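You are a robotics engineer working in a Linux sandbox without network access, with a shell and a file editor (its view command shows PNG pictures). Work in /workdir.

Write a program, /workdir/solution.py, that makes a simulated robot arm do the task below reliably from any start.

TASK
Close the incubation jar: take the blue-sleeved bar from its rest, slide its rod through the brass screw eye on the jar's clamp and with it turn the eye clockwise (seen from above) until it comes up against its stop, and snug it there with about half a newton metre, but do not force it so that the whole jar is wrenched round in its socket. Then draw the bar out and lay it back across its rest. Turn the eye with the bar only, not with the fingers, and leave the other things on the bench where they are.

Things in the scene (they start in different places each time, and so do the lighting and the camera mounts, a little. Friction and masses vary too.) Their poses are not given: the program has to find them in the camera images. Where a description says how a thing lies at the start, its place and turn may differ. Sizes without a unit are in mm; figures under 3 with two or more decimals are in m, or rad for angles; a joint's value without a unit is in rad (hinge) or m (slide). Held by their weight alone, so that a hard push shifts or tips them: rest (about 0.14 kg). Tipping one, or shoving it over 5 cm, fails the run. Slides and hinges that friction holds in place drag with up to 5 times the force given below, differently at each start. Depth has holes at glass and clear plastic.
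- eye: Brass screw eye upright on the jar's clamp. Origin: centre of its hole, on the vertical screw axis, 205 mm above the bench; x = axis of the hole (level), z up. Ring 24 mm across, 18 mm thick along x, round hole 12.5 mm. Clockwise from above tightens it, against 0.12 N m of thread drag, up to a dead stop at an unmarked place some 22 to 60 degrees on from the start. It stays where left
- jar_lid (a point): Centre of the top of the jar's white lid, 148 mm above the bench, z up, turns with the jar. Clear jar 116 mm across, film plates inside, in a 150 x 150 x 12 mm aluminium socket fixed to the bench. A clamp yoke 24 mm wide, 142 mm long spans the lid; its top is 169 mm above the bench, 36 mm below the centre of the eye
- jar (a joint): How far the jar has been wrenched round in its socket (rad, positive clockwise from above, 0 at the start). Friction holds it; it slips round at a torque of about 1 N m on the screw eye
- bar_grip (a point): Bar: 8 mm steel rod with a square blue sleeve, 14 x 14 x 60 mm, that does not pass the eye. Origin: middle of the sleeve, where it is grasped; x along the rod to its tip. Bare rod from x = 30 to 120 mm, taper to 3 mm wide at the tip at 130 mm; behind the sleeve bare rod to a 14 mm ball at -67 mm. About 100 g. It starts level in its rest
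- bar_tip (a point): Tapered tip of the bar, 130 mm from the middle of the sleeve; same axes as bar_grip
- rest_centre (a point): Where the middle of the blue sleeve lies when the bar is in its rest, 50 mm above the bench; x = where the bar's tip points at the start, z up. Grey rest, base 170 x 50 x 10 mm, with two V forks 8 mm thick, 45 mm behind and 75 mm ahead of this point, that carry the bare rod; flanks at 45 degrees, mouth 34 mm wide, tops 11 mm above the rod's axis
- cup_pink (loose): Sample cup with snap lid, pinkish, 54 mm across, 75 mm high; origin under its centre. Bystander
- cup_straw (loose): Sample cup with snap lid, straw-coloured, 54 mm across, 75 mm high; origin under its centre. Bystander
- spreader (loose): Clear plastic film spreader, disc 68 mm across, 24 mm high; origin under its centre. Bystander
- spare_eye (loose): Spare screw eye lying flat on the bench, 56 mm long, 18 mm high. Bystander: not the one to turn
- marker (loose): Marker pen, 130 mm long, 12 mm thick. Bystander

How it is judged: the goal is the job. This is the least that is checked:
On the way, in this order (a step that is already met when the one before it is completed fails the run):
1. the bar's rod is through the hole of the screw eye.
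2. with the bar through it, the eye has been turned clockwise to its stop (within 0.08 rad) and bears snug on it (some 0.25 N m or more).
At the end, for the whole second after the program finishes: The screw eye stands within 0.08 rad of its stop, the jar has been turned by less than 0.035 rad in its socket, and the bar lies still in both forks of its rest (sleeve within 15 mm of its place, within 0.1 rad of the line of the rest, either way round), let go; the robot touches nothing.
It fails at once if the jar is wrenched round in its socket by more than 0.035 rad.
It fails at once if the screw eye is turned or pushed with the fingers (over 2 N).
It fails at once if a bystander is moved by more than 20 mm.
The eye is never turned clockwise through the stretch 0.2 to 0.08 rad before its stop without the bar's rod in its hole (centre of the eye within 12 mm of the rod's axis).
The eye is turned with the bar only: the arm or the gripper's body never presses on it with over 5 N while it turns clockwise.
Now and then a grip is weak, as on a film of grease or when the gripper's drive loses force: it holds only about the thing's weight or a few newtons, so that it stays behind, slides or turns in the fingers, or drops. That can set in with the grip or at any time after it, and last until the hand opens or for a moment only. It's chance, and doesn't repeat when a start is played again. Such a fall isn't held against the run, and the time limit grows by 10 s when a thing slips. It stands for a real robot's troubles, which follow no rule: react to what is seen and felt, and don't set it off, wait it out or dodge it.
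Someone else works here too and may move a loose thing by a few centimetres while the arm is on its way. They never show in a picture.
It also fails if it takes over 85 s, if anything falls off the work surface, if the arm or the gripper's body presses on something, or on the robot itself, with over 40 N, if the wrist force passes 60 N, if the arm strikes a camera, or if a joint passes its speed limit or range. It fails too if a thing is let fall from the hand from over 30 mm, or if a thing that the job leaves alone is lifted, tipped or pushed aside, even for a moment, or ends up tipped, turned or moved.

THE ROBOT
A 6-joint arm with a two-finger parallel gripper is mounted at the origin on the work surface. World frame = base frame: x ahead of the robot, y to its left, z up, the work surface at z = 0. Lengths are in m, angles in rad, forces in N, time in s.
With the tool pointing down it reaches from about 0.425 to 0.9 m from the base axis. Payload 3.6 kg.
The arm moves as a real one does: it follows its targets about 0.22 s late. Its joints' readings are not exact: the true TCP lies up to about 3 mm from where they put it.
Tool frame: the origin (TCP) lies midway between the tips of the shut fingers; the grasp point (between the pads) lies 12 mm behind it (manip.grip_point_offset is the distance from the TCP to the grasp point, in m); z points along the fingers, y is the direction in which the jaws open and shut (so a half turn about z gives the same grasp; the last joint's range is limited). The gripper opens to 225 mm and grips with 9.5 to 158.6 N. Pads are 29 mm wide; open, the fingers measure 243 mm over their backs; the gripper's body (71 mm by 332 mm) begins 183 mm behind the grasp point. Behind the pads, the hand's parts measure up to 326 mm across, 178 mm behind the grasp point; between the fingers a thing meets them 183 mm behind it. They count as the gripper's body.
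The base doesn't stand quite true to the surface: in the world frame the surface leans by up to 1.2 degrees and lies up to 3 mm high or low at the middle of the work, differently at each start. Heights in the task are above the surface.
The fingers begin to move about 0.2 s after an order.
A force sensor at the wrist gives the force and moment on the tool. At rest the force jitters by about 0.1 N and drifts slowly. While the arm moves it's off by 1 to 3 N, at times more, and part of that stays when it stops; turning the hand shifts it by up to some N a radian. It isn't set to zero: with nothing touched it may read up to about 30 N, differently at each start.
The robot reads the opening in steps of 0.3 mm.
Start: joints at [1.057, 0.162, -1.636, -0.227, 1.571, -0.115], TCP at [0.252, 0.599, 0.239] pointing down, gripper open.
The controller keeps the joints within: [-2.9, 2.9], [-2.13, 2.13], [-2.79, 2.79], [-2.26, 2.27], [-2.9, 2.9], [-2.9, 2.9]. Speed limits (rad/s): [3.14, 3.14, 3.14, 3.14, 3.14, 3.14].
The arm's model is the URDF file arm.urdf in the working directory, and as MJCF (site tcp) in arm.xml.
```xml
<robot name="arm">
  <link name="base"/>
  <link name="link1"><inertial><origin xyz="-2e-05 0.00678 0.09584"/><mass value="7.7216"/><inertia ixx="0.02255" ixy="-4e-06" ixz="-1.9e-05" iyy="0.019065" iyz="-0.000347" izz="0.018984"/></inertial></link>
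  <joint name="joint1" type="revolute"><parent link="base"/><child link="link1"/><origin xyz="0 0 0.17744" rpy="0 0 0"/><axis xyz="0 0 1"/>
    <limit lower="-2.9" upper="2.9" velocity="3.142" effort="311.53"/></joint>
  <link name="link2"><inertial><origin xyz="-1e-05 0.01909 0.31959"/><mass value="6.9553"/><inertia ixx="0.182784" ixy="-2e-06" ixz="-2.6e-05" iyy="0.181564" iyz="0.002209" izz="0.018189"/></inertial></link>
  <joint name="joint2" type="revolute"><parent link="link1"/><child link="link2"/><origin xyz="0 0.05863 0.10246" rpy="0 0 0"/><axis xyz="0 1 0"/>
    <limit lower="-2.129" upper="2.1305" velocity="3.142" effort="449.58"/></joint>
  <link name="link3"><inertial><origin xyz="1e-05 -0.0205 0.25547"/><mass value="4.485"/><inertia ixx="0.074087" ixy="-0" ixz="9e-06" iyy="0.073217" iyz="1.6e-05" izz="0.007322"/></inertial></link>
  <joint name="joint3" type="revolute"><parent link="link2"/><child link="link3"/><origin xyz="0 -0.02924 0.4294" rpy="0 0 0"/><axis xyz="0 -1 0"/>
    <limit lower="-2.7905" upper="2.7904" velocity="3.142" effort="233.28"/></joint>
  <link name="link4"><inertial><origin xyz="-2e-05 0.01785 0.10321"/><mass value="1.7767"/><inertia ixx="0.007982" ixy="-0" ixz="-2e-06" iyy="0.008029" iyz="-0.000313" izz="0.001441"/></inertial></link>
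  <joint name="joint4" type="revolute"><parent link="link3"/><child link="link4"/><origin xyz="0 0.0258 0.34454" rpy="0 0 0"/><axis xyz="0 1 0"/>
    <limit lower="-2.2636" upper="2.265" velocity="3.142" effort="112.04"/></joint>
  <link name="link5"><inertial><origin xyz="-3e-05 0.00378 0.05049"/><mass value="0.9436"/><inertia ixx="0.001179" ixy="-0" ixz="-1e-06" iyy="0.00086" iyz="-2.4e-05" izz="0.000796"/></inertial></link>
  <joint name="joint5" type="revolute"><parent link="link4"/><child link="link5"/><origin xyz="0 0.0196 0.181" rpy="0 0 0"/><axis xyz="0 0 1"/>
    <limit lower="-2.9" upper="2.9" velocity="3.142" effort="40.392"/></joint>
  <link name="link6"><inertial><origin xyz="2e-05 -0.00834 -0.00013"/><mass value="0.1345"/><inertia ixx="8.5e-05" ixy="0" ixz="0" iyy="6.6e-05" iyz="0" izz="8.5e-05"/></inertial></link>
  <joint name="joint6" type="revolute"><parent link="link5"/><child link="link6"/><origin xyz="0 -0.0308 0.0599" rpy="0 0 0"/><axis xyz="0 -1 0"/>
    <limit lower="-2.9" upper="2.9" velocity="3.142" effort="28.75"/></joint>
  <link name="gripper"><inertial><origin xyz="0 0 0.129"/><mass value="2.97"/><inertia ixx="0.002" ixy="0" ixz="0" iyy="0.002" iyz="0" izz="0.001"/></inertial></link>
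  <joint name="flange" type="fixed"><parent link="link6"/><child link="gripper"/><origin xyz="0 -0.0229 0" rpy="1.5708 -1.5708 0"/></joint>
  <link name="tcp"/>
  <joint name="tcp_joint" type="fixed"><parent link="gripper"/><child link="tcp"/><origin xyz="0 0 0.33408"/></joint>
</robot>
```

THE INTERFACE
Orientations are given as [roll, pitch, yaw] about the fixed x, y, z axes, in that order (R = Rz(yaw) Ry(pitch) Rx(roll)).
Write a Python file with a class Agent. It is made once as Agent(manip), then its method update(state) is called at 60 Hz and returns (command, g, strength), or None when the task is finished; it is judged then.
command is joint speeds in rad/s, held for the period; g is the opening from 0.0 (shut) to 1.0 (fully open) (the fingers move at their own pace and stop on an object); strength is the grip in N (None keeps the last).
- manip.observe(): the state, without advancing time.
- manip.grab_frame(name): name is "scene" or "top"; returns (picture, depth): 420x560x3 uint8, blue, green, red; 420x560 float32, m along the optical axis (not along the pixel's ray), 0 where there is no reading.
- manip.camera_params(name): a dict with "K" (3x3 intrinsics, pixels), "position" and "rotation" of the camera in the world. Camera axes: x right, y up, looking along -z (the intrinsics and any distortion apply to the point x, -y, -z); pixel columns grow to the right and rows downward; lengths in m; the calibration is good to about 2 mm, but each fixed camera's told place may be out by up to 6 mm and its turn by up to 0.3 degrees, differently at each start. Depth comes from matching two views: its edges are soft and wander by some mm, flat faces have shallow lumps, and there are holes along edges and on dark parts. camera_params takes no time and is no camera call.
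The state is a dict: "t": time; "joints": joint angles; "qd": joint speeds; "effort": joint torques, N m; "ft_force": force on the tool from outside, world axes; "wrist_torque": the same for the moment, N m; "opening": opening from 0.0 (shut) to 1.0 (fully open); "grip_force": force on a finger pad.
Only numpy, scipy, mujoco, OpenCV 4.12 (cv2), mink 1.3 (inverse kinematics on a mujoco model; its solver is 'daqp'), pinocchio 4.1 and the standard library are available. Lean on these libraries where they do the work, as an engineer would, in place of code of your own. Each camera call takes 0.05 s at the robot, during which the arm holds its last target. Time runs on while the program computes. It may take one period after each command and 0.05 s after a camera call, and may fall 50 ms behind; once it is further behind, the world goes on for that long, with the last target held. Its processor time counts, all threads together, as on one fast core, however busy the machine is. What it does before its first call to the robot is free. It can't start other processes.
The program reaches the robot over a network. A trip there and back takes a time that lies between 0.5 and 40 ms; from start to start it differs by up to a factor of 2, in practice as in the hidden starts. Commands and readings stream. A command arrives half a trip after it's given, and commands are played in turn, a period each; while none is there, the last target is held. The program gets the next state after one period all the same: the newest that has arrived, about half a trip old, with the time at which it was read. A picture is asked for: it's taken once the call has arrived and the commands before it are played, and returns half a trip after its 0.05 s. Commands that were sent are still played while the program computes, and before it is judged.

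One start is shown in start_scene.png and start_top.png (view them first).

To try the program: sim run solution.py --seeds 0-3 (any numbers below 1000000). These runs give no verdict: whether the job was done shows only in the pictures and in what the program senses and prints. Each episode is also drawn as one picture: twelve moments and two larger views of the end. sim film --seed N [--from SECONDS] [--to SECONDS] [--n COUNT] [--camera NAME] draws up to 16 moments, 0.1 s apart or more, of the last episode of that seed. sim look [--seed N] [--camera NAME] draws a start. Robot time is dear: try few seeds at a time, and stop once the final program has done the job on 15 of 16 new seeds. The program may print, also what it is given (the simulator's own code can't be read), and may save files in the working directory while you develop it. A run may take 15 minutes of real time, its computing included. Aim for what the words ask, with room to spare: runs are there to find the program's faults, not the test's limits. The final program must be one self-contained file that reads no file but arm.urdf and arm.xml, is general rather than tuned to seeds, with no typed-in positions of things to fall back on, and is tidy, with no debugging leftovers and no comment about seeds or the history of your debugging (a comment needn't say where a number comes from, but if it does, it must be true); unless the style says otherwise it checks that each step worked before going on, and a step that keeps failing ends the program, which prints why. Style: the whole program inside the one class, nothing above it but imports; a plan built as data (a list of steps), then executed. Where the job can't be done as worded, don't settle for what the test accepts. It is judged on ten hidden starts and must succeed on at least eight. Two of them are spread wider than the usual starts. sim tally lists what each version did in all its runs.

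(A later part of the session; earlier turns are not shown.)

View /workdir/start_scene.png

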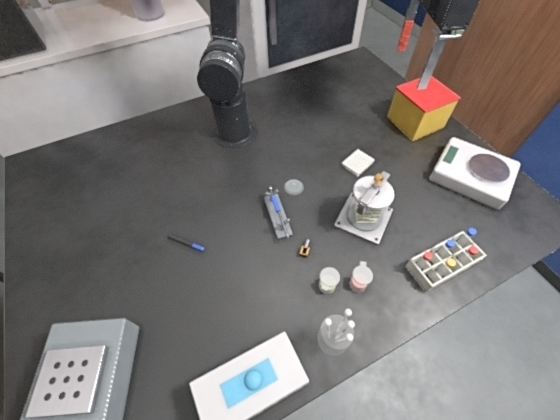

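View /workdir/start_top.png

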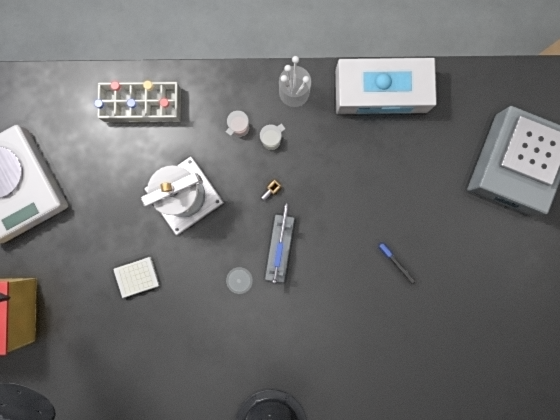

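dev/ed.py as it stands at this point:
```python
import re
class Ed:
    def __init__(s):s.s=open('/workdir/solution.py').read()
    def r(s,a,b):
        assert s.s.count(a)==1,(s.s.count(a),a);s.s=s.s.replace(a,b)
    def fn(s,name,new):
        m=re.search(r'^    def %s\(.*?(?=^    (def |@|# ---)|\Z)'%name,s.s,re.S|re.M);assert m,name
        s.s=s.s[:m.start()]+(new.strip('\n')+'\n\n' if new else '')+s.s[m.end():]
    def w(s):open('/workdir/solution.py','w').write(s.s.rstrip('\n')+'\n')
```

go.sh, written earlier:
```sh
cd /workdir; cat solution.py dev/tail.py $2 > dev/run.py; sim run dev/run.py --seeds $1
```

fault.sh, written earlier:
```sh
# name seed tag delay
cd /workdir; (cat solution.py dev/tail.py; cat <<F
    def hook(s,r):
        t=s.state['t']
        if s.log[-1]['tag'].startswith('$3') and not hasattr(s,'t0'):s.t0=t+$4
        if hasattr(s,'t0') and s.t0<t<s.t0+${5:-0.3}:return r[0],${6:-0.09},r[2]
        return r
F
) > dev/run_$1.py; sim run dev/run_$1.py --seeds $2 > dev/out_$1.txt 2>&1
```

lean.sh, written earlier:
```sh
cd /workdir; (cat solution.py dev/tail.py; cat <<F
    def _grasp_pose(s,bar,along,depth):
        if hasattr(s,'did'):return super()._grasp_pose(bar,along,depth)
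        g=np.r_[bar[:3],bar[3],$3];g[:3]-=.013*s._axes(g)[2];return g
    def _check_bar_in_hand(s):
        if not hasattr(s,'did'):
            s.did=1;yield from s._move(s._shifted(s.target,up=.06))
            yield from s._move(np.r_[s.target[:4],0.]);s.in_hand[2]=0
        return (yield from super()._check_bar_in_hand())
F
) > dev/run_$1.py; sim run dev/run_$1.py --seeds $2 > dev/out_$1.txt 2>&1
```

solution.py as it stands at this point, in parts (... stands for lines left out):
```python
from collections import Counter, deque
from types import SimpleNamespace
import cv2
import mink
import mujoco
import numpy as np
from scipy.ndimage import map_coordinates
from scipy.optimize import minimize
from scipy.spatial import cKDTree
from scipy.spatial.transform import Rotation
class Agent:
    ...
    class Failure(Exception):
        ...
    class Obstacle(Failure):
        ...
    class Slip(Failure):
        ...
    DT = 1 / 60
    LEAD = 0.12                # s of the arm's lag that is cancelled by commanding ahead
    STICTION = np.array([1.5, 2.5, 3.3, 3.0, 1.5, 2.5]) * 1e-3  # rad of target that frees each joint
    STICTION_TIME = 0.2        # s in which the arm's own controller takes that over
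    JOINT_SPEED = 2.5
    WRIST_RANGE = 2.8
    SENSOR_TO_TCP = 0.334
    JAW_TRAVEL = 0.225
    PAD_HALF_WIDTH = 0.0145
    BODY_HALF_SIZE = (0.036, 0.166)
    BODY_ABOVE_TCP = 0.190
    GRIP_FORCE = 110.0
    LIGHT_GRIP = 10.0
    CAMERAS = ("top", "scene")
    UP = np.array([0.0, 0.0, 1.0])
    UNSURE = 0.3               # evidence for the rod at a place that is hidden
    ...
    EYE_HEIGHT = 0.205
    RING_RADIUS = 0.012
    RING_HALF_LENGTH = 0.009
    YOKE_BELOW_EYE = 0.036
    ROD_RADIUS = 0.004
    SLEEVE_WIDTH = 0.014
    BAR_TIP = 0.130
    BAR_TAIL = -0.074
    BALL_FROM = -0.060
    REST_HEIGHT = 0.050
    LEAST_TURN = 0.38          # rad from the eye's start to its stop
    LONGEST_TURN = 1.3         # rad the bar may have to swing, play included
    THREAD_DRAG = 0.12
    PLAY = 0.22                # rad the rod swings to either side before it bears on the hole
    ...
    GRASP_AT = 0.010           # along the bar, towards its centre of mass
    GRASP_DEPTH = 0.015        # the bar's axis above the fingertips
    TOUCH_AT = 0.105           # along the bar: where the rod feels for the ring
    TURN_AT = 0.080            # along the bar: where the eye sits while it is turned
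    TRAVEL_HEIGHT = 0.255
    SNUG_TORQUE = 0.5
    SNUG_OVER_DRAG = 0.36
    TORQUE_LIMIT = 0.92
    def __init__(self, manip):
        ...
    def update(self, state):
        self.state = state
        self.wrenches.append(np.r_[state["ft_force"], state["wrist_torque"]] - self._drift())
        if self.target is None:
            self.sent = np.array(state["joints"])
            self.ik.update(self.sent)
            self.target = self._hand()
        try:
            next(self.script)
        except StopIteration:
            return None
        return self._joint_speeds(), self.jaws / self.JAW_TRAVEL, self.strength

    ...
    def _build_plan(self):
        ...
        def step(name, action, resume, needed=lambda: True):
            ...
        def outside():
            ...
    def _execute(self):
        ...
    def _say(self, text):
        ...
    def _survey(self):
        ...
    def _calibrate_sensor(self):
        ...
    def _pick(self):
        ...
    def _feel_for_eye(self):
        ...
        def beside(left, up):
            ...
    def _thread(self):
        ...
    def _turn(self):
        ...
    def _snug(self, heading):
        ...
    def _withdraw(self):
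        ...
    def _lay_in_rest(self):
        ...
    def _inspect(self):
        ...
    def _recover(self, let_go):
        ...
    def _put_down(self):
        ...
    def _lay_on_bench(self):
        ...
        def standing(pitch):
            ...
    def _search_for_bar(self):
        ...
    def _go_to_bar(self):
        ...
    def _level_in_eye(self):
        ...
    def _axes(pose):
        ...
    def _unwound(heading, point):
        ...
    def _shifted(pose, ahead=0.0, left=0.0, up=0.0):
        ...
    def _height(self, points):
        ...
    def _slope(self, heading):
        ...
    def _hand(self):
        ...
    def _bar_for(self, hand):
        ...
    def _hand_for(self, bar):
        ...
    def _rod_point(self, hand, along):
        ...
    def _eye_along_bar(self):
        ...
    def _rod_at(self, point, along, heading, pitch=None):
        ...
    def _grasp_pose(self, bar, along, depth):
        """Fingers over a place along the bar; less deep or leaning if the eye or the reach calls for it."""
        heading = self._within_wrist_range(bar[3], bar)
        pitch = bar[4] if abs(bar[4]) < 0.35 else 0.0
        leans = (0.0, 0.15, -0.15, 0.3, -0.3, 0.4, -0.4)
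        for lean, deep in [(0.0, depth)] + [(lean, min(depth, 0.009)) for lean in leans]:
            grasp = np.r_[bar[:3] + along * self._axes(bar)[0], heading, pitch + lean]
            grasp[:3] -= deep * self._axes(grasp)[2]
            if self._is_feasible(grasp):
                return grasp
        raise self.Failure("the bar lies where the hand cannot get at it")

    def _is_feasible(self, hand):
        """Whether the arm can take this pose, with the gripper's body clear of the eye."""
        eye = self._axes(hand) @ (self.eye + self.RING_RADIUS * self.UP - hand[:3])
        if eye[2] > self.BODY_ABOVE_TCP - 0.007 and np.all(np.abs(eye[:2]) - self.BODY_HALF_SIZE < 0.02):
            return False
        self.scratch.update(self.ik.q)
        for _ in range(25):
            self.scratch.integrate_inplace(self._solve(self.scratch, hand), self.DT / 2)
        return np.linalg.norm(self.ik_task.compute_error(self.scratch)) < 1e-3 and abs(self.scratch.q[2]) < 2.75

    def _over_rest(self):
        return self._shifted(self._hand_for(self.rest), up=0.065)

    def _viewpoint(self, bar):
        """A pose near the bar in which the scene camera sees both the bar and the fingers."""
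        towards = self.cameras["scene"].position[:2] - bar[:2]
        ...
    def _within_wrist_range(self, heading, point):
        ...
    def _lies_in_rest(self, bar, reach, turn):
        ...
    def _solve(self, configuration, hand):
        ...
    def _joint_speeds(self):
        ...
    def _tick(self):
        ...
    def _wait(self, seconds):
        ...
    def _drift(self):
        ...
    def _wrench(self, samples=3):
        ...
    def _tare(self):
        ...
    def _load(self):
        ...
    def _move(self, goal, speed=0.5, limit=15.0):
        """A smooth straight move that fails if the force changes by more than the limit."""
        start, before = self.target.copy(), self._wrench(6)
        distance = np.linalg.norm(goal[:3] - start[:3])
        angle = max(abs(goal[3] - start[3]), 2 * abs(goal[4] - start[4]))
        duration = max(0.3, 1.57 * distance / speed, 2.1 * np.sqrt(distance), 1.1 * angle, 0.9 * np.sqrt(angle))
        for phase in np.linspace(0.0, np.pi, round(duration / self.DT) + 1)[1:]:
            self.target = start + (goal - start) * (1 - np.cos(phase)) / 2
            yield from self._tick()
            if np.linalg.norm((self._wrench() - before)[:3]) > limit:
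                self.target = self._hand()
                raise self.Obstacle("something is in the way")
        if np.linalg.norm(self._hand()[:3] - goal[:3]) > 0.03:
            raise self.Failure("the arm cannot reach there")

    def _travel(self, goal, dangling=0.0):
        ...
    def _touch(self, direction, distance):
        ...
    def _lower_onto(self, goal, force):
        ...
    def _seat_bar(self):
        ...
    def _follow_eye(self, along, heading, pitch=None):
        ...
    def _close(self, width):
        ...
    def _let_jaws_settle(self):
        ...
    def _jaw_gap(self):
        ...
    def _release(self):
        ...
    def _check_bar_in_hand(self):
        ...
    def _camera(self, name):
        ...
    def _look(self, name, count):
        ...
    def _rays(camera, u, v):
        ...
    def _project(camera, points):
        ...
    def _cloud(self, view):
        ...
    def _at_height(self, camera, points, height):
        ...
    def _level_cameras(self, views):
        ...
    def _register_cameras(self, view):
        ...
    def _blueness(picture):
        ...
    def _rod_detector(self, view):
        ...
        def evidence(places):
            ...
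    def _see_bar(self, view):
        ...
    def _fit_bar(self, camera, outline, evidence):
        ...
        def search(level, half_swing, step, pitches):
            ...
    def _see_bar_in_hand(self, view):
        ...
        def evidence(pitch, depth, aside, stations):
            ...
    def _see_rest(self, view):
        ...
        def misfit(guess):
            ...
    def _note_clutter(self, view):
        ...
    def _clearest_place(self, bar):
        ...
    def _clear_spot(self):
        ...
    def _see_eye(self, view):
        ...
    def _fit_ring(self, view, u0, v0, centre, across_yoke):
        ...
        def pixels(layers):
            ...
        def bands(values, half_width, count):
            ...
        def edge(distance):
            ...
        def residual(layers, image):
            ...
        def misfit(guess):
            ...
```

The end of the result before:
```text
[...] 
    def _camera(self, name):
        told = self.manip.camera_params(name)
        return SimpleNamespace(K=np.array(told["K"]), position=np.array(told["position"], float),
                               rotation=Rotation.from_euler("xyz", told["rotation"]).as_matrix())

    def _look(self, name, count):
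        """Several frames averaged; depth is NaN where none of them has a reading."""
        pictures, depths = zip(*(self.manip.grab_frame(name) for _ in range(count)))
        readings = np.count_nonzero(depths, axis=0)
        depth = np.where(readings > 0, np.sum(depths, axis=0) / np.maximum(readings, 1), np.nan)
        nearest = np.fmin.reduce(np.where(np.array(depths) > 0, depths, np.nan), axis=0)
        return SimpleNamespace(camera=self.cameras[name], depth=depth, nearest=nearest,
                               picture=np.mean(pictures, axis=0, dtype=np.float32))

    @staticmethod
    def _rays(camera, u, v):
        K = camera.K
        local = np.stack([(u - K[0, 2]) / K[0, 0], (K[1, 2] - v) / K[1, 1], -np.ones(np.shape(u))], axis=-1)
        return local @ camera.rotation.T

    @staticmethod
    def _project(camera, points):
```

```bash
cd /workdir/dev; cat > e13.py <<'E'
from ed import Ed
e=Ed()
e.r("""        if (yield from self._lower_onto(beside(0.0, clear), 3.0)):
            raise self.Slip("the rod hangs lower than it should")
        contact = yield from self._touch(-self.UP, 0.016)
        if contact is None:
""","""        contact = yield from self._set_down(beside(0.0, reach))
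        if contact is None:
""")
e.r("""        self.eye = self.eye + rise * self.UP
""","""        if rise > 0.008:
            raise self.Slip("the rod hangs lower than it should")
        self.eye = self.eye + rise * self.UP
""")
e.fn('_lower_onto','''
    def _lower_towards(self, goal):
        """Move gently towards a pose, but stop on whatever is met."""
        with suppress(self.Obstacle):
            yield from self._move(goal, speed=0.04, limit=4.0)

    def _set_down(self, expected):
        """Go down until the bar bears on something, at about the expected pose. Returns as _touch does."""
        yield from self._lower_towards(self._shifted(expected, up=0.007))
        return (yield from self._touch(-self.UP, self.target[2] - expected[2] + 0.008))
''')
e.r("from types import","from contextlib import suppress\nfrom types import")
e.r("""        yield from self._move(self._shifted(seated, up=0.025), limit=10.0)
        if not (yield from self._lower_onto(self._shifted(seated, up=0.007), 4.0)):
            yield from self._touch(-self.UP, 0.015)
""","""        yield from self._move(self._shifted(seated, up=0.025), limit=10.0)
        yield from self._wait(0.2)
        yield from self._set_down(seated)
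""")
e.r("self._lower_onto(hanging, 4.0)","self._lower_towards(hanging)")
e.r("""            return -(plate * np.clip(inside / 0.006 + 0.5, 0, 1)).sum()
""","""            return np.hypot(*guess[:2]) - (plate * np.clip(inside / 0.006 + 0.5, 0, 1)).sum()
""")
e.r("        def misfit(guess):\n            c, s","        def misfit(guess):    # ahead and left in mm, turn in mm at 80 mm from the middle\n            c, s")
e.r("""        self.clutter = cloud[(np.linalg.norm(cloud - self.bar[:3], axis=1) < 0.16) & (cloud[:, 2] < self.target[2] - 0.01)]
""","""        near = np.linalg.norm(cloud - self.bar[:3], axis=1) < 0.16
        self.clutter = cloud[near & (cloud[:, 2] < self.target[2] - 0.01)]
""")
e.r("""        self.going = np.zeros(6)  # way each joint is going, from -1 to 1
        self.taken_over = np.zeros(6)
""","""        self.going = np.zeros(6)   # way each joint is going, from -1 to 1
        self.taken_over = np.zeros(6)  # how far the arm's friction compensation has followed that
""")
e.r("        self.overview = self.clutter = None\n","        self.overview = None       # the top view with the arm out of the way\n        self.clutter = None        # points seen round the bar\n")
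e.r("    JOINT_SPEED = 2.5\n","    JOINT_SPEED = 2.5\n    ELBOW_RANGE = 2.75\n")
e.r("        return np.linalg.norm(self.ik_task.compute_error(self.scratch)) < 1e-3 and abs(self.scratch.q[2]) < 2.75","        reached = np.linalg.norm(self.ik_task.compute_error(self.scratch)) < 1e-3\n        return reached and abs(self.scratch.q[2]) < self.ELBOW_RANGE")
e.w()
E
python e13.py; cat > ratio.py <<'E'
    def _move(s,goal,speed=.5,limit=15.):
        b=s._wrench(6);m=0;ln=_sys._getframe(1).f_lineno
        for _ in super()._move(goal,speed,limit):
            yield
            m=max(m,np.linalg.norm((s._wrench()-b)[:3]))
        if m/limit>.55:print('   line',ln,'%.1f of %.0f'%(m,limit))
E
bash go.sh 20-25 dev/ratio.py 2>&1 | grep -v -e drawn -e inhand; cat > ../dev/fault2.txt <<'E'
E
```

```text
seed 20: ran (48.28 s, 0.45 s of it while the program computed)
  peaks (forces smoothed over 0.04 s; joint_speed as a share of its limit): {'wrist_N': 9.79, 'joint_speed': 0.45}
  printed:
    [  0.0 s] bar at [0.567 0.087 0.049 0.382], eye at [ 0.432 -0.211  0.207], hole 0.60 rad
    [  6.0 s] cameras shifted by [-0.1  4.3] mm
       line 231 4.8 of 8
    [ 19.6 s] ring felt 25.1 mm wide, -1.3 mm left of and -0.5 mm above where it was expected
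    [ 24.4 s] the rod is through the eye
    [ 35.1 s] snug at 0.50 N m, against a thread drag of 0.16 N m
    [ 46.8 s] done: the eye is snug and the bar is back in its rest
    /workdir/dev/log_224697405.pkl
seed 21: ran (49.85 s, 0.56 s of it while the program computed)
  peaks (forces smoothed over 0.04 s; joint_speed as a share of its limit): {'wrist_N': 11.38, 'joint_speed': 0.45}
  printed:
    [  0.0 s] bar at [ 0.492 -0.244  0.054 -0.308], eye at [0.576 0.25  0.205], hole 0.16 rad
    [  6.7 s] cameras shifted by [-3.2 -1.7] mm
       line 231 5.0 of 8
       line 283 5.0 of 8
    [ 20.7 s] ring felt 25.6 mm wide, -1.7 mm left of and -1.8 mm above where it was expected
    [ 25.6 s] the rod is through the eye
    [ 35.4 s] snug at 0.50 N m, against a thread drag of 0.15 N m
    [ 48.3 s] done: the eye is snug and the bar is back in its rest
    /workdir/dev/log_224698694.pkl
seed 22: ran (46.03 s, 0.46 s of it while the program computed)
  peaks (forces smoothed over 0.04 s; joint_speed as a share of its limit): {'wrist_N': 12.49, 'joint_speed': 0.45}
  printed:
    [  0.0 s] bar at [0.495 0.063 0.05  0.264], eye at [ 0.55  -0.09   0.205], hole 0.47 rad
    [  6.0 s] cameras shifted by [ 1.7 -0.6] mm
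    [ 19.2 s] ring felt 25.9 mm wide, -2.5 mm left of and -0.1 mm above where it was expected
    [ 24.0 s] the rod is through the eye
    [ 33.0 s] snug at 0.50 N m, against a thread drag of 0.15 N m
    [ 44.5 s] done: the eye is snug and the bar is back in its rest
    /workdir/dev/log_224696756.pkl
seed 23: ran (46.94 s, 0.45 s of it while the program computed)
  peaks (forces smoothed over 0.04 s; joint_speed as a share of its limit): {'wrist_N': 9.98, 'joint_speed': 0.48}
  printed:
    [  0.0 s] bar at [ 0.531 -0.096  0.052 -0.233], eye at [0.642 0.24  0.205], hole -0.00 rad
    [  7.0 s] cameras shifted by [-1.2  0.8] mm
       line 283 5.0 of 8
    [ 20.2 s] ring felt 26.0 mm wide, 0.9 mm left of and -0.8 mm above where it was expected
    [ 25.1 s] the rod is through the eye
    [ 33.4 s] snug at 0.48 N m, against a thread drag of 0.14 N m
    [ 45.4 s] done: the eye is snug and the bar is back in its rest
    /workdir/dev/log_224696593.pkl
seed 24: ran (47.88 s, 0.42 s of it while the program computed)
  peaks (forces smoothed over 0.04 s; joint_speed as a share of its limit): {'wrist_N': 12.64, 'joint_speed': 0.69}
  printed:
    [  0.0 s] bar at [ 0.486  0.231  0.052 -0.323], eye at [ 0.463 -0.061  0.202], hole 0.64 rad
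    [  5.2 s] cameras shifted by [ 2.2 -4.8] mm
       line 231 4.8 of 8
    [ 18.6 s] ring felt 25.0 mm wide, -0.2 mm left of and -0.3 mm above where it was expected
    [ 23.5 s] the rod is through the eye
    [ 34.5 s] snug at 0.49 N m, against a thread drag of 0.13 N m
    [ 46.4 s] done: the eye is snug and the bar is back in its rest
    /workdir/dev/log_224722835.pkl
seed 25: ran (46.6 s, 0.42 s of it while the program computed)
  peaks (forces smoothed over 0.04 s; joint_speed as a share of its limit): {'wrist_N': 11.97, 'joint_speed': 0.57}
  printed:
    [  0.0 s] bar at [ 0.56  -0.168  0.05   0.228], eye at [0.635 0.07  0.202], hole 0.09 rad
    [  7.4 s] cameras shifted by [1.1 2.6] mm
       line 231 4.7 of 8
    [ 20.4 s] ring felt 25.4 mm wide, -0.5 mm left of and -0.1 mm above where it was expected
    [ 25.3 s] the rod is through the eye
    [ 33.0 s] snug at 0.50 N m, against a thread drag of 0.15 N m
    [ 45.1 s] done: the eye is snug and the bar is back in its rest
    /workdir/dev/log_224721536.pkl
6 run
```

```bash
cd /workdir/dev; sed -i 's/limit=8\.0/limit=10.0/' ../solution.py; rm -f log_2238* log_2239* log_2240*; bash lean.sh a 9 0.55 & bash fault.sh b 23 _withdraw 2.2 & wait; grep -hv drawn out_[ab].txt
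```

```text
seed 9: ran (24.5 s, 0.33 s of it while the program computed)
  peaks (forces smoothed over 0.04 s; joint_speed as a share of its limit): {'wrist_N': 5.44, 'joint_speed': 0.61}
  printed:
    [  0.0 s] bar at [0.573 0.176 0.049 0.336], eye at [ 0.451 -0.028  0.206], hole 0.27 rad
    [  6.1 s] cameras shifted by [-4.4 -2.6] mm
    [ 10.1 s] pick failed: the arm cannot reach there
    [ 10.8 s] while recovering: the arm cannot reach there
    [ 11.5 s] while recovering: the arm cannot reach there
    [ 12.2 s] while recovering: the arm cannot reach there
    [ 12.7 s] feel failed: the arm cannot reach there
    [ 13.4 s] while recovering: the arm cannot reach there
    [ 14.1 s] while recovering: the arm cannot reach there
    [ 14.8 s] while recovering: the arm cannot reach there
    [ 16.0 s] feel failed: the arm cannot reach there
    [ 16.7 s] while recovering: the arm cannot reach there
    [ 17.4 s] while recovering: the arm cannot reach there
    [ 18.1 s] while recovering: the arm cannot reach there
    [ 18.9 s] feel failed: the arm cannot reach there
    [ 19.6 s] while recovering: the arm cannot reach there
    [ 20.3 s] while recovering: the arm cannot reach there
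    [ 21.0 s] while recovering: the arm cannot reach there
    [ 21.6 s] feel failed: the arm cannot reach there
    [ 22.1 s] while recovering: the arm cannot reach there
    [ 22.7 s] while recovering: the arm cannot reach there
    [ 23.2 s] while recovering: the arm cannot reach there
    [ 23.2 s] giving up: feel failed 4 times, last because the arm cannot reach there
    /workdir/dev/log_224746659.pkl
1 run
seed 23: ran (61.64 s, 0.43 s of it while the program computed)
  peaks (forces smoothed over 0.04 s; joint_speed as a share of its limit): {'wrist_N': 9.81, 'joint_speed': 0.48}
  printed:
    [  0.0 s] bar at [ 0.531 -0.096  0.052 -0.233], eye at [0.642 0.24  0.205], hole -0.00 rad
    [  7.0 s] cameras shifted by [-1.2  0.8] mm
    [ 10.6 s]    inhand _pick [-0.  0.  0.]
    [ 13.4 s]    inhand _feel_for_eye [ 1. -0.  0.]
    [ 20.2 s] ring felt 26.0 mm wide, 0.8 mm left of and -0.8 mm above where it was expected
    [ 25.0 s]    inhand _thread [-0.  0.  0.]
    [ 25.0 s] the rod is through the eye
    [ 33.4 s] snug at 0.49 N m, against a thread drag of 0.13 N m
    [ 35.8 s] withdraw failed: the jaws stand 15.9 mm apart
    [ 40.6 s] bar found at [ 0.578  0.289  0.18  -0.673  0.313]
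    [ 52.5 s]    inhand _withdraw [ -6.   1. -35.]
    [ 55.5 s]    inhand _lay_in_rest [ 0. -0.  0.]
    [ 60.1 s] done: the eye is snug and the bar is back in its rest
    /workdir/dev/log_224767495.pkl
1 run
```

```bash
cd /workdir/dev; cat > e14.py <<'E'
from ed import Ed
e=Ed()
e.r('"""Whether the arm can take this pose, with the gripper\'s body clear of the eye."""','"""Whether the arm can come down to this pose, with the gripper\'s body clear of the eye."""')
a=e.s.index("        for _ in range(25):");b=e.s.index("    def _over_rest")
e.s=e.s[:a]+'''        for height in np.linspace(self.TRAVEL_HEIGHT, hand[2], 4):
            for _ in range(18):
                speeds = self._solve(self.scratch, np.r_[hand[:2], height, hand[3:]])
                self.scratch.integrate_inplace(speeds, self.DT / 2)
            missed = np.linalg.norm(self.ik_task.compute_error(self.scratch)) > 1e-3
            if missed or abs(self.scratch.q[2]) > self.ELBOW_RANGE:
                return False
        return True

'''+e.s[b:]
e.r("(0.0, 0.15, -0.15, 0.3, -0.3, 0.4, -0.4)","(0.0, -0.15, -0.3, 0.15, -0.4, 0.3, 0.4)")
e.r("""> 0.03:
            raise self.Failure("the arm cannot""","""> 0.03:
            self.target = self._hand()
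            raise self.Failure("the arm cannot""")
e.w()
E
python e14.py; sed 's/^F$/    def _put_down(s):\n        s._is_feasible=lambda h:False\n        try:yield from super()._put_down()\n        finally:del s._is_feasible\nF/' lean.sh > lean2.sh; bash lean2.sh a 9 0.33; grep -hv drawn out_a.txt
```

```text
seed 9: ran (59.88 s, 0.59 s of it while the program computed)
  peaks (forces smoothed over 0.04 s; joint_speed as a share of its limit): {'wrist_N': 10.08, 'joint_speed': 0.49}
  printed:
    [  0.0 s] bar at [0.573 0.176 0.049 0.336], eye at [ 0.451 -0.028  0.206], hole 0.27 rad
    [  6.1 s] cameras shifted by [-4.4 -2.6] mm
    [ 11.2 s]    inhand _pick [   1.   -0. -349.]
    [ 11.2 s]    inhand _pick [  -0.    0. -384.]
    [ 11.2 s] pick failed: the bar has slid -0 mm and turned -0.38 rad in the fingers
    [ 12.2 s]    inhand _recover [  -1.    1. -349.]
    [ 27.9 s]    inhand _feel_for_eye [ -7.  -3. -35.]
    [ 34.8 s] ring felt 25.2 mm wide, -0.6 mm left of and 1.2 mm above where it was expected
    [ 39.6 s]    inhand _thread [-4. -0. 35.]
    [ 39.6 s] the rod is through the eye
    [ 46.7 s] snug at 0.49 N m, against a thread drag of 0.14 N m
    [ 50.9 s]    inhand _withdraw [ -12.    2. -105.]
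    [ 53.8 s]    inhand _lay_in_rest [ -6.   1. -70.]
    [ 58.3 s] done: the eye is snug and the bar is back in its rest
    /workdir/dev/log_224819648.pkl
1 run
```

```bash
cd /workdir; python -m pyflakes solution.py 2>/dev/null; awk 'length>120{print FNR}' solution.py; sim run solution.py --seeds 500-507 2>&1 | grep -v -e printed -e 'rod is through' -e 'cameras shifted'
```

```text
seed 500: ran (62.37 s, 0.43 s of it while the program computed)
  peaks (forces smoothed over 0.04 s; joint_speed as a share of its limit): {'wrist_N': 11.91, 'joint_speed': 0.45}
    [  0.0 s] bar at [0.561 0.145 0.049 0.226], eye at [ 0.482 -0.063  0.207], hole 0.19 rad
    [ 14.9 s] feel failed: the rod does not bear on top of the ring
    [ 35.9 s] ring felt 25.5 mm wide, -1.3 mm left of and 0.2 mm above where it was expected
    [ 49.0 s] snug at 0.50 N m, against a thread drag of 0.15 N m
    [ 60.9 s] done: the eye is snug and the bar is back in its rest
seed 501: ran (48.15 s, 0.43 s of it while the program computed)
  peaks (forces smoothed over 0.04 s; joint_speed as a share of its limit): {'wrist_N': 12.29, 'joint_speed': 0.55}
    [  0.0 s] bar at [ 0.503 -0.17   0.05   0.262], eye at [0.677 0.072 0.202], hole 0.50 rad
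    [ 20.1 s] ring felt 25.5 mm wide, -1.5 mm left of and -0.9 mm above where it was expected
    [ 34.7 s] snug at 0.51 N m, against a thread drag of 0.16 N m
    [ 46.7 s] done: the eye is snug and the bar is back in its rest
seed 502: ran (48.37 s, 0.41 s of it while the program computed)
  peaks (forces smoothed over 0.04 s; joint_speed as a share of its limit): {'wrist_N': 10.23, 'joint_speed': 0.45}
    [  0.0 s] bar at [0.539 0.208 0.051 0.341], eye at [ 0.438 -0.27   0.201], hole 0.53 rad
    [ 19.6 s] ring felt 24.9 mm wide, -0.1 mm left of and 0.5 mm above where it was expected
    [ 34.8 s] snug at 0.50 N m, against a thread drag of 0.15 N m
    [ 46.9 s] done: the eye is snug and the bar is back in its rest
seed 503: ran (47.68 s, 0.37 s of it while the program computed)
  peaks (forces smoothed over 0.04 s; joint_speed as a share of its limit): {'wrist_N': 9.74, 'joint_speed': 0.54}
    [  0.0 s] bar at [ 0.576  0.052  0.05  -0.11 ], eye at [ 0.657 -0.18   0.207], hole 0.63 rad
    [ 19.0 s] ring felt 24.9 mm wide, -1.2 mm left of and -0.1 mm above where it was expected
    [ 34.7 s] snug at 0.49 N m, against a thread drag of 0.13 N m
    [ 46.3 s] done: the eye is snug and the bar is back in its rest
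seed 504: ran (45.54 s, 0.35 s of it while the program computed)
  peaks (forces smoothed over 0.04 s; joint_speed as a share of its limit): {'wrist_N': 9.29, 'joint_speed': 0.45}
    [  0.0 s] bar at [0.475 0.046 0.05  0.347], eye at [ 0.541 -0.23   0.205], hole 0.42 rad
    [ 19.2 s] ring felt 25.1 mm wide, 4.4 mm left of and -0.2 mm above where it was expected
    [ 32.5 s] snug at 0.49 N m, against a thread drag of 0.13 N m
    [ 44.1 s] done: the eye is snug and the bar is back in its rest
seed 505: ran (47.18 s, 0.36 s of it while the program computed)
  peaks (forces smoothed over 0.04 s; joint_speed as a share of its limit): {'wrist_N': 7.13, 'joint_speed': 0.64}
    [  0.0 s] bar at [ 0.58   0.073  0.051 -0.136], eye at [ 0.641 -0.214  0.21 ], hole 0.93 rad
    [ 19.0 s] ring felt 26.0 mm wide, -2.1 mm left of and -0.5 mm above where it was expected
    [ 34.6 s] snug at 0.50 N m, against a thread drag of 0.16 N m
    [ 45.8 s] done: the eye is snug and the bar is back in its rest
seed 506: ran (47.15 s, 0.33 s of it while the program computed)
  peaks (forces smoothed over 0.04 s; joint_speed as a share of its limit): {'wrist_N': 11.05, 'joint_speed': 0.45}
    [  0.0 s] bar at [ 0.546 -0.054  0.052 -0.231], eye at [0.59  0.27  0.202], hole 0.23 rad
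    [ 19.7 s] ring felt 25.4 mm wide, 0.2 mm left of and -0.9 mm above where it was expected
    [ 33.5 s] snug at 0.49 N m, against a thread drag of 0.14 N m
    [ 45.7 s] done: the eye is snug and the bar is back in its rest
seed 507: ran (48.53 s, 0.34 s of it while the program computed)
  peaks (forces smoothed over 0.04 s; joint_speed as a share of its limit): {'wrist_N': 15.19, 'joint_speed': 0.45}
    [  0.0 s] bar at [ 0.502 -0.259  0.05  -0.246], eye at [0.53  0.214 0.203], hole 0.37 rad
    [ 20.4 s] ring felt 25.1 mm wide, -1.9 mm left of and -1.7 mm above where it was expected
    [ 34.3 s] snug at 0.49 N m, against a thread drag of 0.13 N m
    [ 47.1 s] done: the eye is snug and the bar is back in its rest
seed 500 drawn, picture: /workdir/pics/film_99_500.png
seed 501 drawn, picture: /workdir/pics/film_99_501.png
seed 502 drawn, picture: /workdir/pics/film_99_502.png
seed 503 drawn, picture: /workdir/pics/film_99_503.png
seed 504 drawn, picture: /workdir/pics/film_99_504.png
seed 505 drawn, picture: /workdir/pics/film_99_505.png
seed 506 drawn, picture: /workdir/pics/film_99_506.png
seed 507 drawn, picture: /workdir/pics/film_99_507.png
8 run
```

```bash
cd /workdir; sim film --seed 500 --from 12.5 --to 22 --n 8; sim run solution.py --seeds 508-515 2>&1 | grep -v -e printed -e 'rod is through' -e 'cameras shifted' -e drawn; python - <<'E'
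import cv2,glob,numpy as np
T=[]
for s in range(500,516):
    im=cv2.imread(glob.glob('pics/film_*_%d.png'%s)[0])[675:,600:];c=cv2.resize(im[130:330,200:460],(442,340),interpolation=cv2.INTER_CUBIC);cv2.putText(c,str(s),(5,20),0,.7,(0,255,255),2);T.append(c)
cv2.imwrite('dev/ends.png',np.vstack([np.hstack(T[i:i+4]) for i in range(0,16,4)]))
E
ls pics/part*500*
```

View /workdir/dev/ends.png

View /workdir/pics/part_4_500.png

```text
picture: /workdir/pics/part_4_500.png
seed 508: ran (47.41 s, 0.36 s of it while the program computed)
  peaks (forces smoothed over 0.04 s; joint_speed as a share of its limit): {'wrist_N': 12.27, 'joint_speed': 0.45}
    [  0.0 s] bar at [ 0.581  0.053  0.051 -0.065], eye at [ 0.569 -0.142  0.205], hole 0.29 rad
    [ 19.1 s] ring felt 25.7 mm wide, -0.5 mm left of and -0.1 mm above where it was expected
    [ 34.3 s] snug at 0.49 N m, against a thread drag of 0.14 N m
    [ 46.0 s] done: the eye is snug and the bar is back in its rest
seed 509: ran (43.53 s, 0.42 s of it while the program computed)
  peaks (forces smoothed over 0.04 s; joint_speed as a share of its limit): {'wrist_N': 10.03, 'joint_speed': 0.47}
    [  0.0 s] bar at [ 0.558  0.203  0.053 -0.237], eye at [ 0.533 -0.135  0.203], hole 0.27 rad
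    [ 18.4 s] ring felt 24.9 mm wide, -1.4 mm left of and 6.0 mm above where it was expected
    [ 30.8 s] snug at 0.50 N m, against a thread drag of 0.14 N m
    [ 42.1 s] done: the eye is snug and the bar is back in its rest
seed 510: ran (47.63 s, 0.38 s of it while the program computed)
  peaks (forces smoothed over 0.04 s; joint_speed as a share of its limit): {'wrist_N': 12.89, 'joint_speed': 0.66}
    [  0.0 s] bar at [ 0.414 -0.149  0.047  0.301], eye at [0.598 0.142 0.204], hole 0.23 rad
    [ 20.3 s] ring felt 25.2 mm wide, -1.1 mm left of and -0.0 mm above where it was expected
    [ 33.5 s] snug at 0.49 N m, against a thread drag of 0.12 N m
    [ 46.2 s] done: the eye is snug and the bar is back in its rest
seed 511: ran (48.09 s, 0.43 s of it while the program computed)
  peaks (forces smoothed over 0.04 s; joint_speed as a share of its limit): {'wrist_N': 16.78, 'joint_speed': 0.45}
    [  0.0 s] bar at [ 0.532 -0.067  0.049 -0.397], eye at [0.514 0.227 0.209], hole 0.78 rad
    [ 19.5 s] ring felt 25.3 mm wide, -1.0 mm left of and 0.4 mm above where it was expected
    [ 34.3 s] snug at 0.50 N m, against a thread drag of 0.14 N m
    [ 46.7 s] done: the eye is snug and the bar is back in its rest
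seed 512: ran (46.51 s, 0.37 s of it while the program computed)
  peaks (forces smoothed over 0.04 s; joint_speed as a share of its limit): {'wrist_N': 10.94, 'joint_speed': 0.57}
    [  0.0 s] bar at [ 0.42  -0.159  0.051 -0.005], eye at [0.553 0.267 0.2  ], hole -0.15 rad
    [ 21.0 s] ring felt 24.9 mm wide, 1.7 mm left of and 1.6 mm above where it was expected
    [ 32.6 s] snug at 0.49 N m, against a thread drag of 0.13 N m
    [ 45.1 s] done: the eye is snug and the bar is back in its rest
seed 513: ran (44.63 s, 0.4 s of it while the program computed)
  peaks (forces smoothed over 0.04 s; joint_speed as a share of its limit): {'wrist_N': 8.85, 'joint_speed': 0.45}
    [  0.0 s] bar at [ 0.529  0.245  0.05  -0.003], eye at [ 0.52  -0.195  0.203], hole 0.09 rad
    [ 19.2 s] ring felt 25.3 mm wide, -0.3 mm left of and 0.6 mm above where it was expected
    [ 31.6 s] snug at 0.50 N m, against a thread drag of 0.13 N m
    [ 43.2 s] done: the eye is snug and the bar is back in its rest
seed 514: ran (47.14 s, 0.37 s of it while the program computed)
  peaks (forces smoothed over 0.04 s; joint_speed as a share of its limit): {'wrist_N': 13.23, 'joint_speed': 0.45}
    [  0.0 s] bar at [ 0.584 -0.092  0.05  -0.272], eye at [0.572 0.11  0.203], hole 0.26 rad
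    [ 20.0 s] ring felt 24.8 mm wide, 0.2 mm left of and 0.0 mm above where it was expected
    [ 33.5 s] snug at 0.49 N m, against a thread drag of 0.14 N m
    [ 45.7 s] done: the eye is snug and the bar is back in its rest
seed 515: ran (43.18 s, 0.32 s of it while the program computed)
  peaks (forces smoothed over 0.04 s; joint_speed as a share of its limit): {'wrist_N': 6.61, 'joint_speed': 0.45}
    [  0.0 s] bar at [ 0.563  0.044  0.05  -0.129], eye at [ 0.457 -0.09   0.203], hole 0.37 rad
    [ 18.9 s] ring felt 25.3 mm wide, -1.1 mm left of and 0.9 mm above where it was expected
    [ 30.6 s] snug at 0.50 N m, against a thread drag of 0.14 N m
    [ 41.8 s] done: the eye is snug and the bar is back in its rest
8 run
pics/part_4_500.png
```

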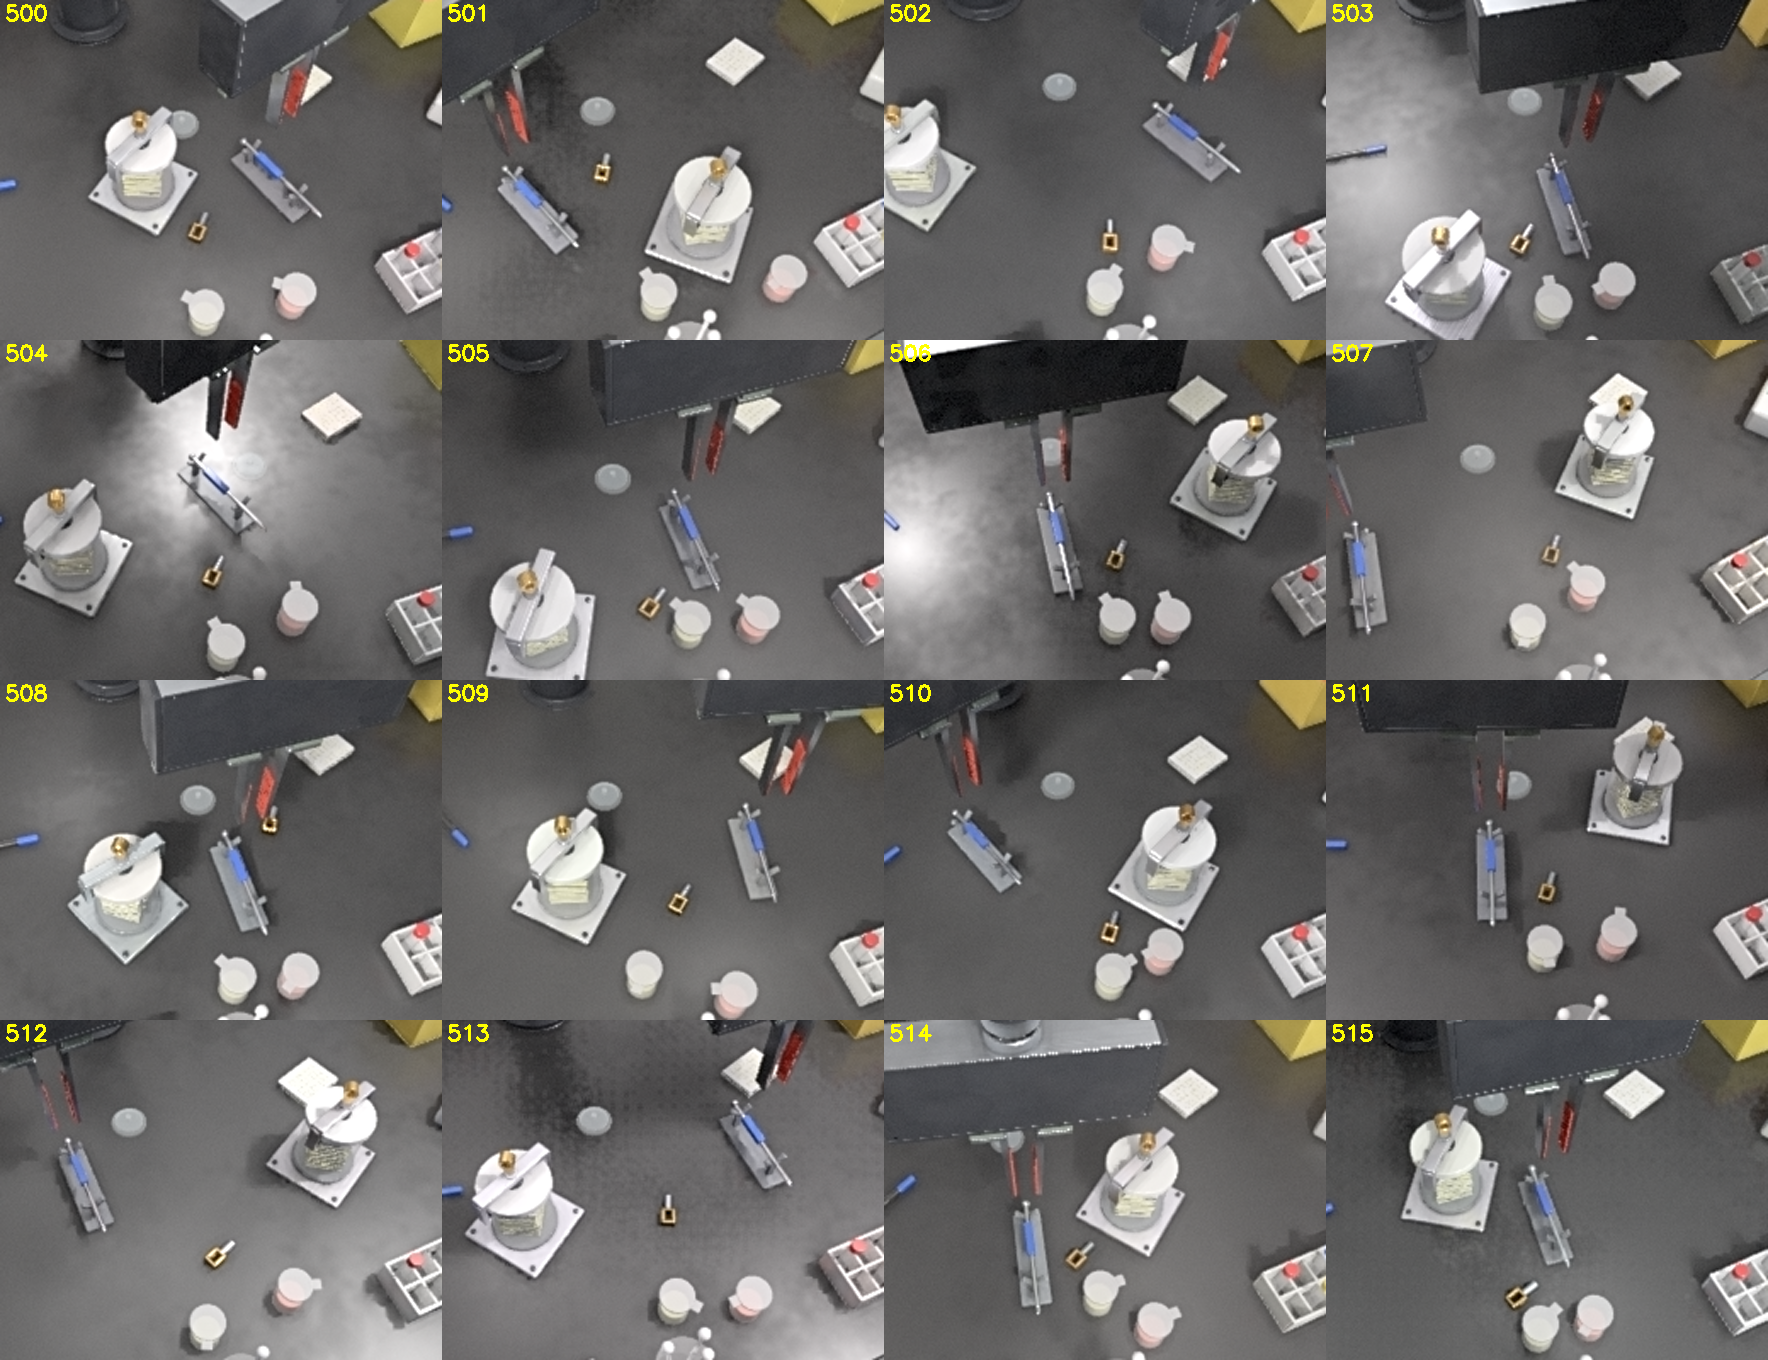

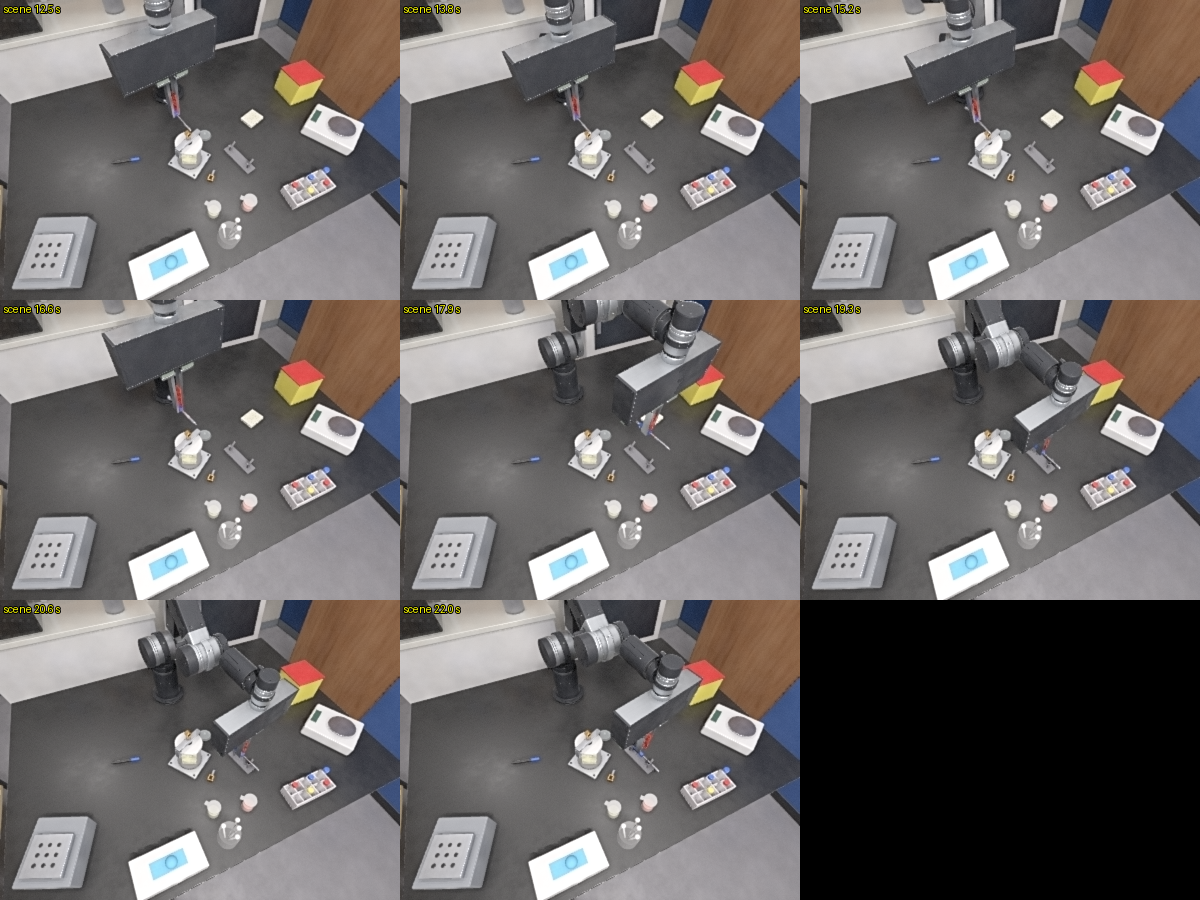

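```bash
cd /workdir; sim tally | tail -25; grep -n -i -e seed -e debug -e 'open(' solution.py; head -16 solution.py
```

```text
versions 1-14: 33 runs
version 15, dev/run_b.py: 1 runs, on seeds 14; peak wrist force 8 N, highest fall 116 mm, largest shift of a thing to be left alone 0 mm
version 16, dev/run_b.py: 1 runs, on seeds 16; peak wrist force 5 N, highest fall 0 mm, largest shift of a thing to be left alone 0 mm
version 17, dev/run_a.py: 1 runs, on seeds 14; peak wrist force 9 N, highest fall 0 mm, largest shift of a thing to be left alone 0 mm
version 18, dev/run_d.py: 1 runs, on seeds 6; peak wrist force 16 N, highest fall 0 mm, largest shift of a thing to be left alone 0 mm
version 19, dev/run_c.py: 1 runs, on seeds 8; peak wrist force 14 N, highest fall 4 mm, largest shift of a thing to be left alone 0 mm
version 20, dev/survey.py: 40 runs, on seeds 100-139; peak wrist force 1 N, highest fall 0 mm, largest shift of a thing to be left alone 0 mm
version 21, dev/grab.py: 4 runs, on seeds 8,100,131,136; peak wrist force 0 N, highest fall 0 mm, largest shift of a thing to be left alone 0 mm
version 22, dev/run.py: 6 runs, on seeds 20-25; peak wrist force 13 N, highest fall 0 mm, largest shift of a thing to be left alone 0 mm
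version 23, dev/run_a.py: 1 runs, on seeds 9; peak wrist force 5 N, highest fall 0 mm, largest shift of a thing to be left alone 0 mm
version 24, dev/run_b.py: 1 runs, on seeds 23; peak wrist force 10 N, highest fall 10 mm, largest shift of a thing to be left alone 0 mm
version 25, dev/run_a.py: 1 runs, on seeds 9; peak wrist force 10 N, highest fall 5 mm, largest shift of a thing to be left alone 0 mm
version 26, solution.py as it stands: 16 runs, on seeds 500-515; peak wrist force 17 N, highest fall 0 mm, largest shift of a thing to be left alone 0 mm
from collections import Counter, deque
from contextlib import suppress
from types import SimpleNamespace

import cv2
import mink
import mujoco
import numpy as np
from scipy.ndimage import map_coordinates
from scipy.optimize import minimize
from scipy.spatial import cKDTree
from scipy.spatial.transform import Rotation


class Agent:
    """Tightens the jar's screw eye with the bar, then lays the bar back in its rest.
```

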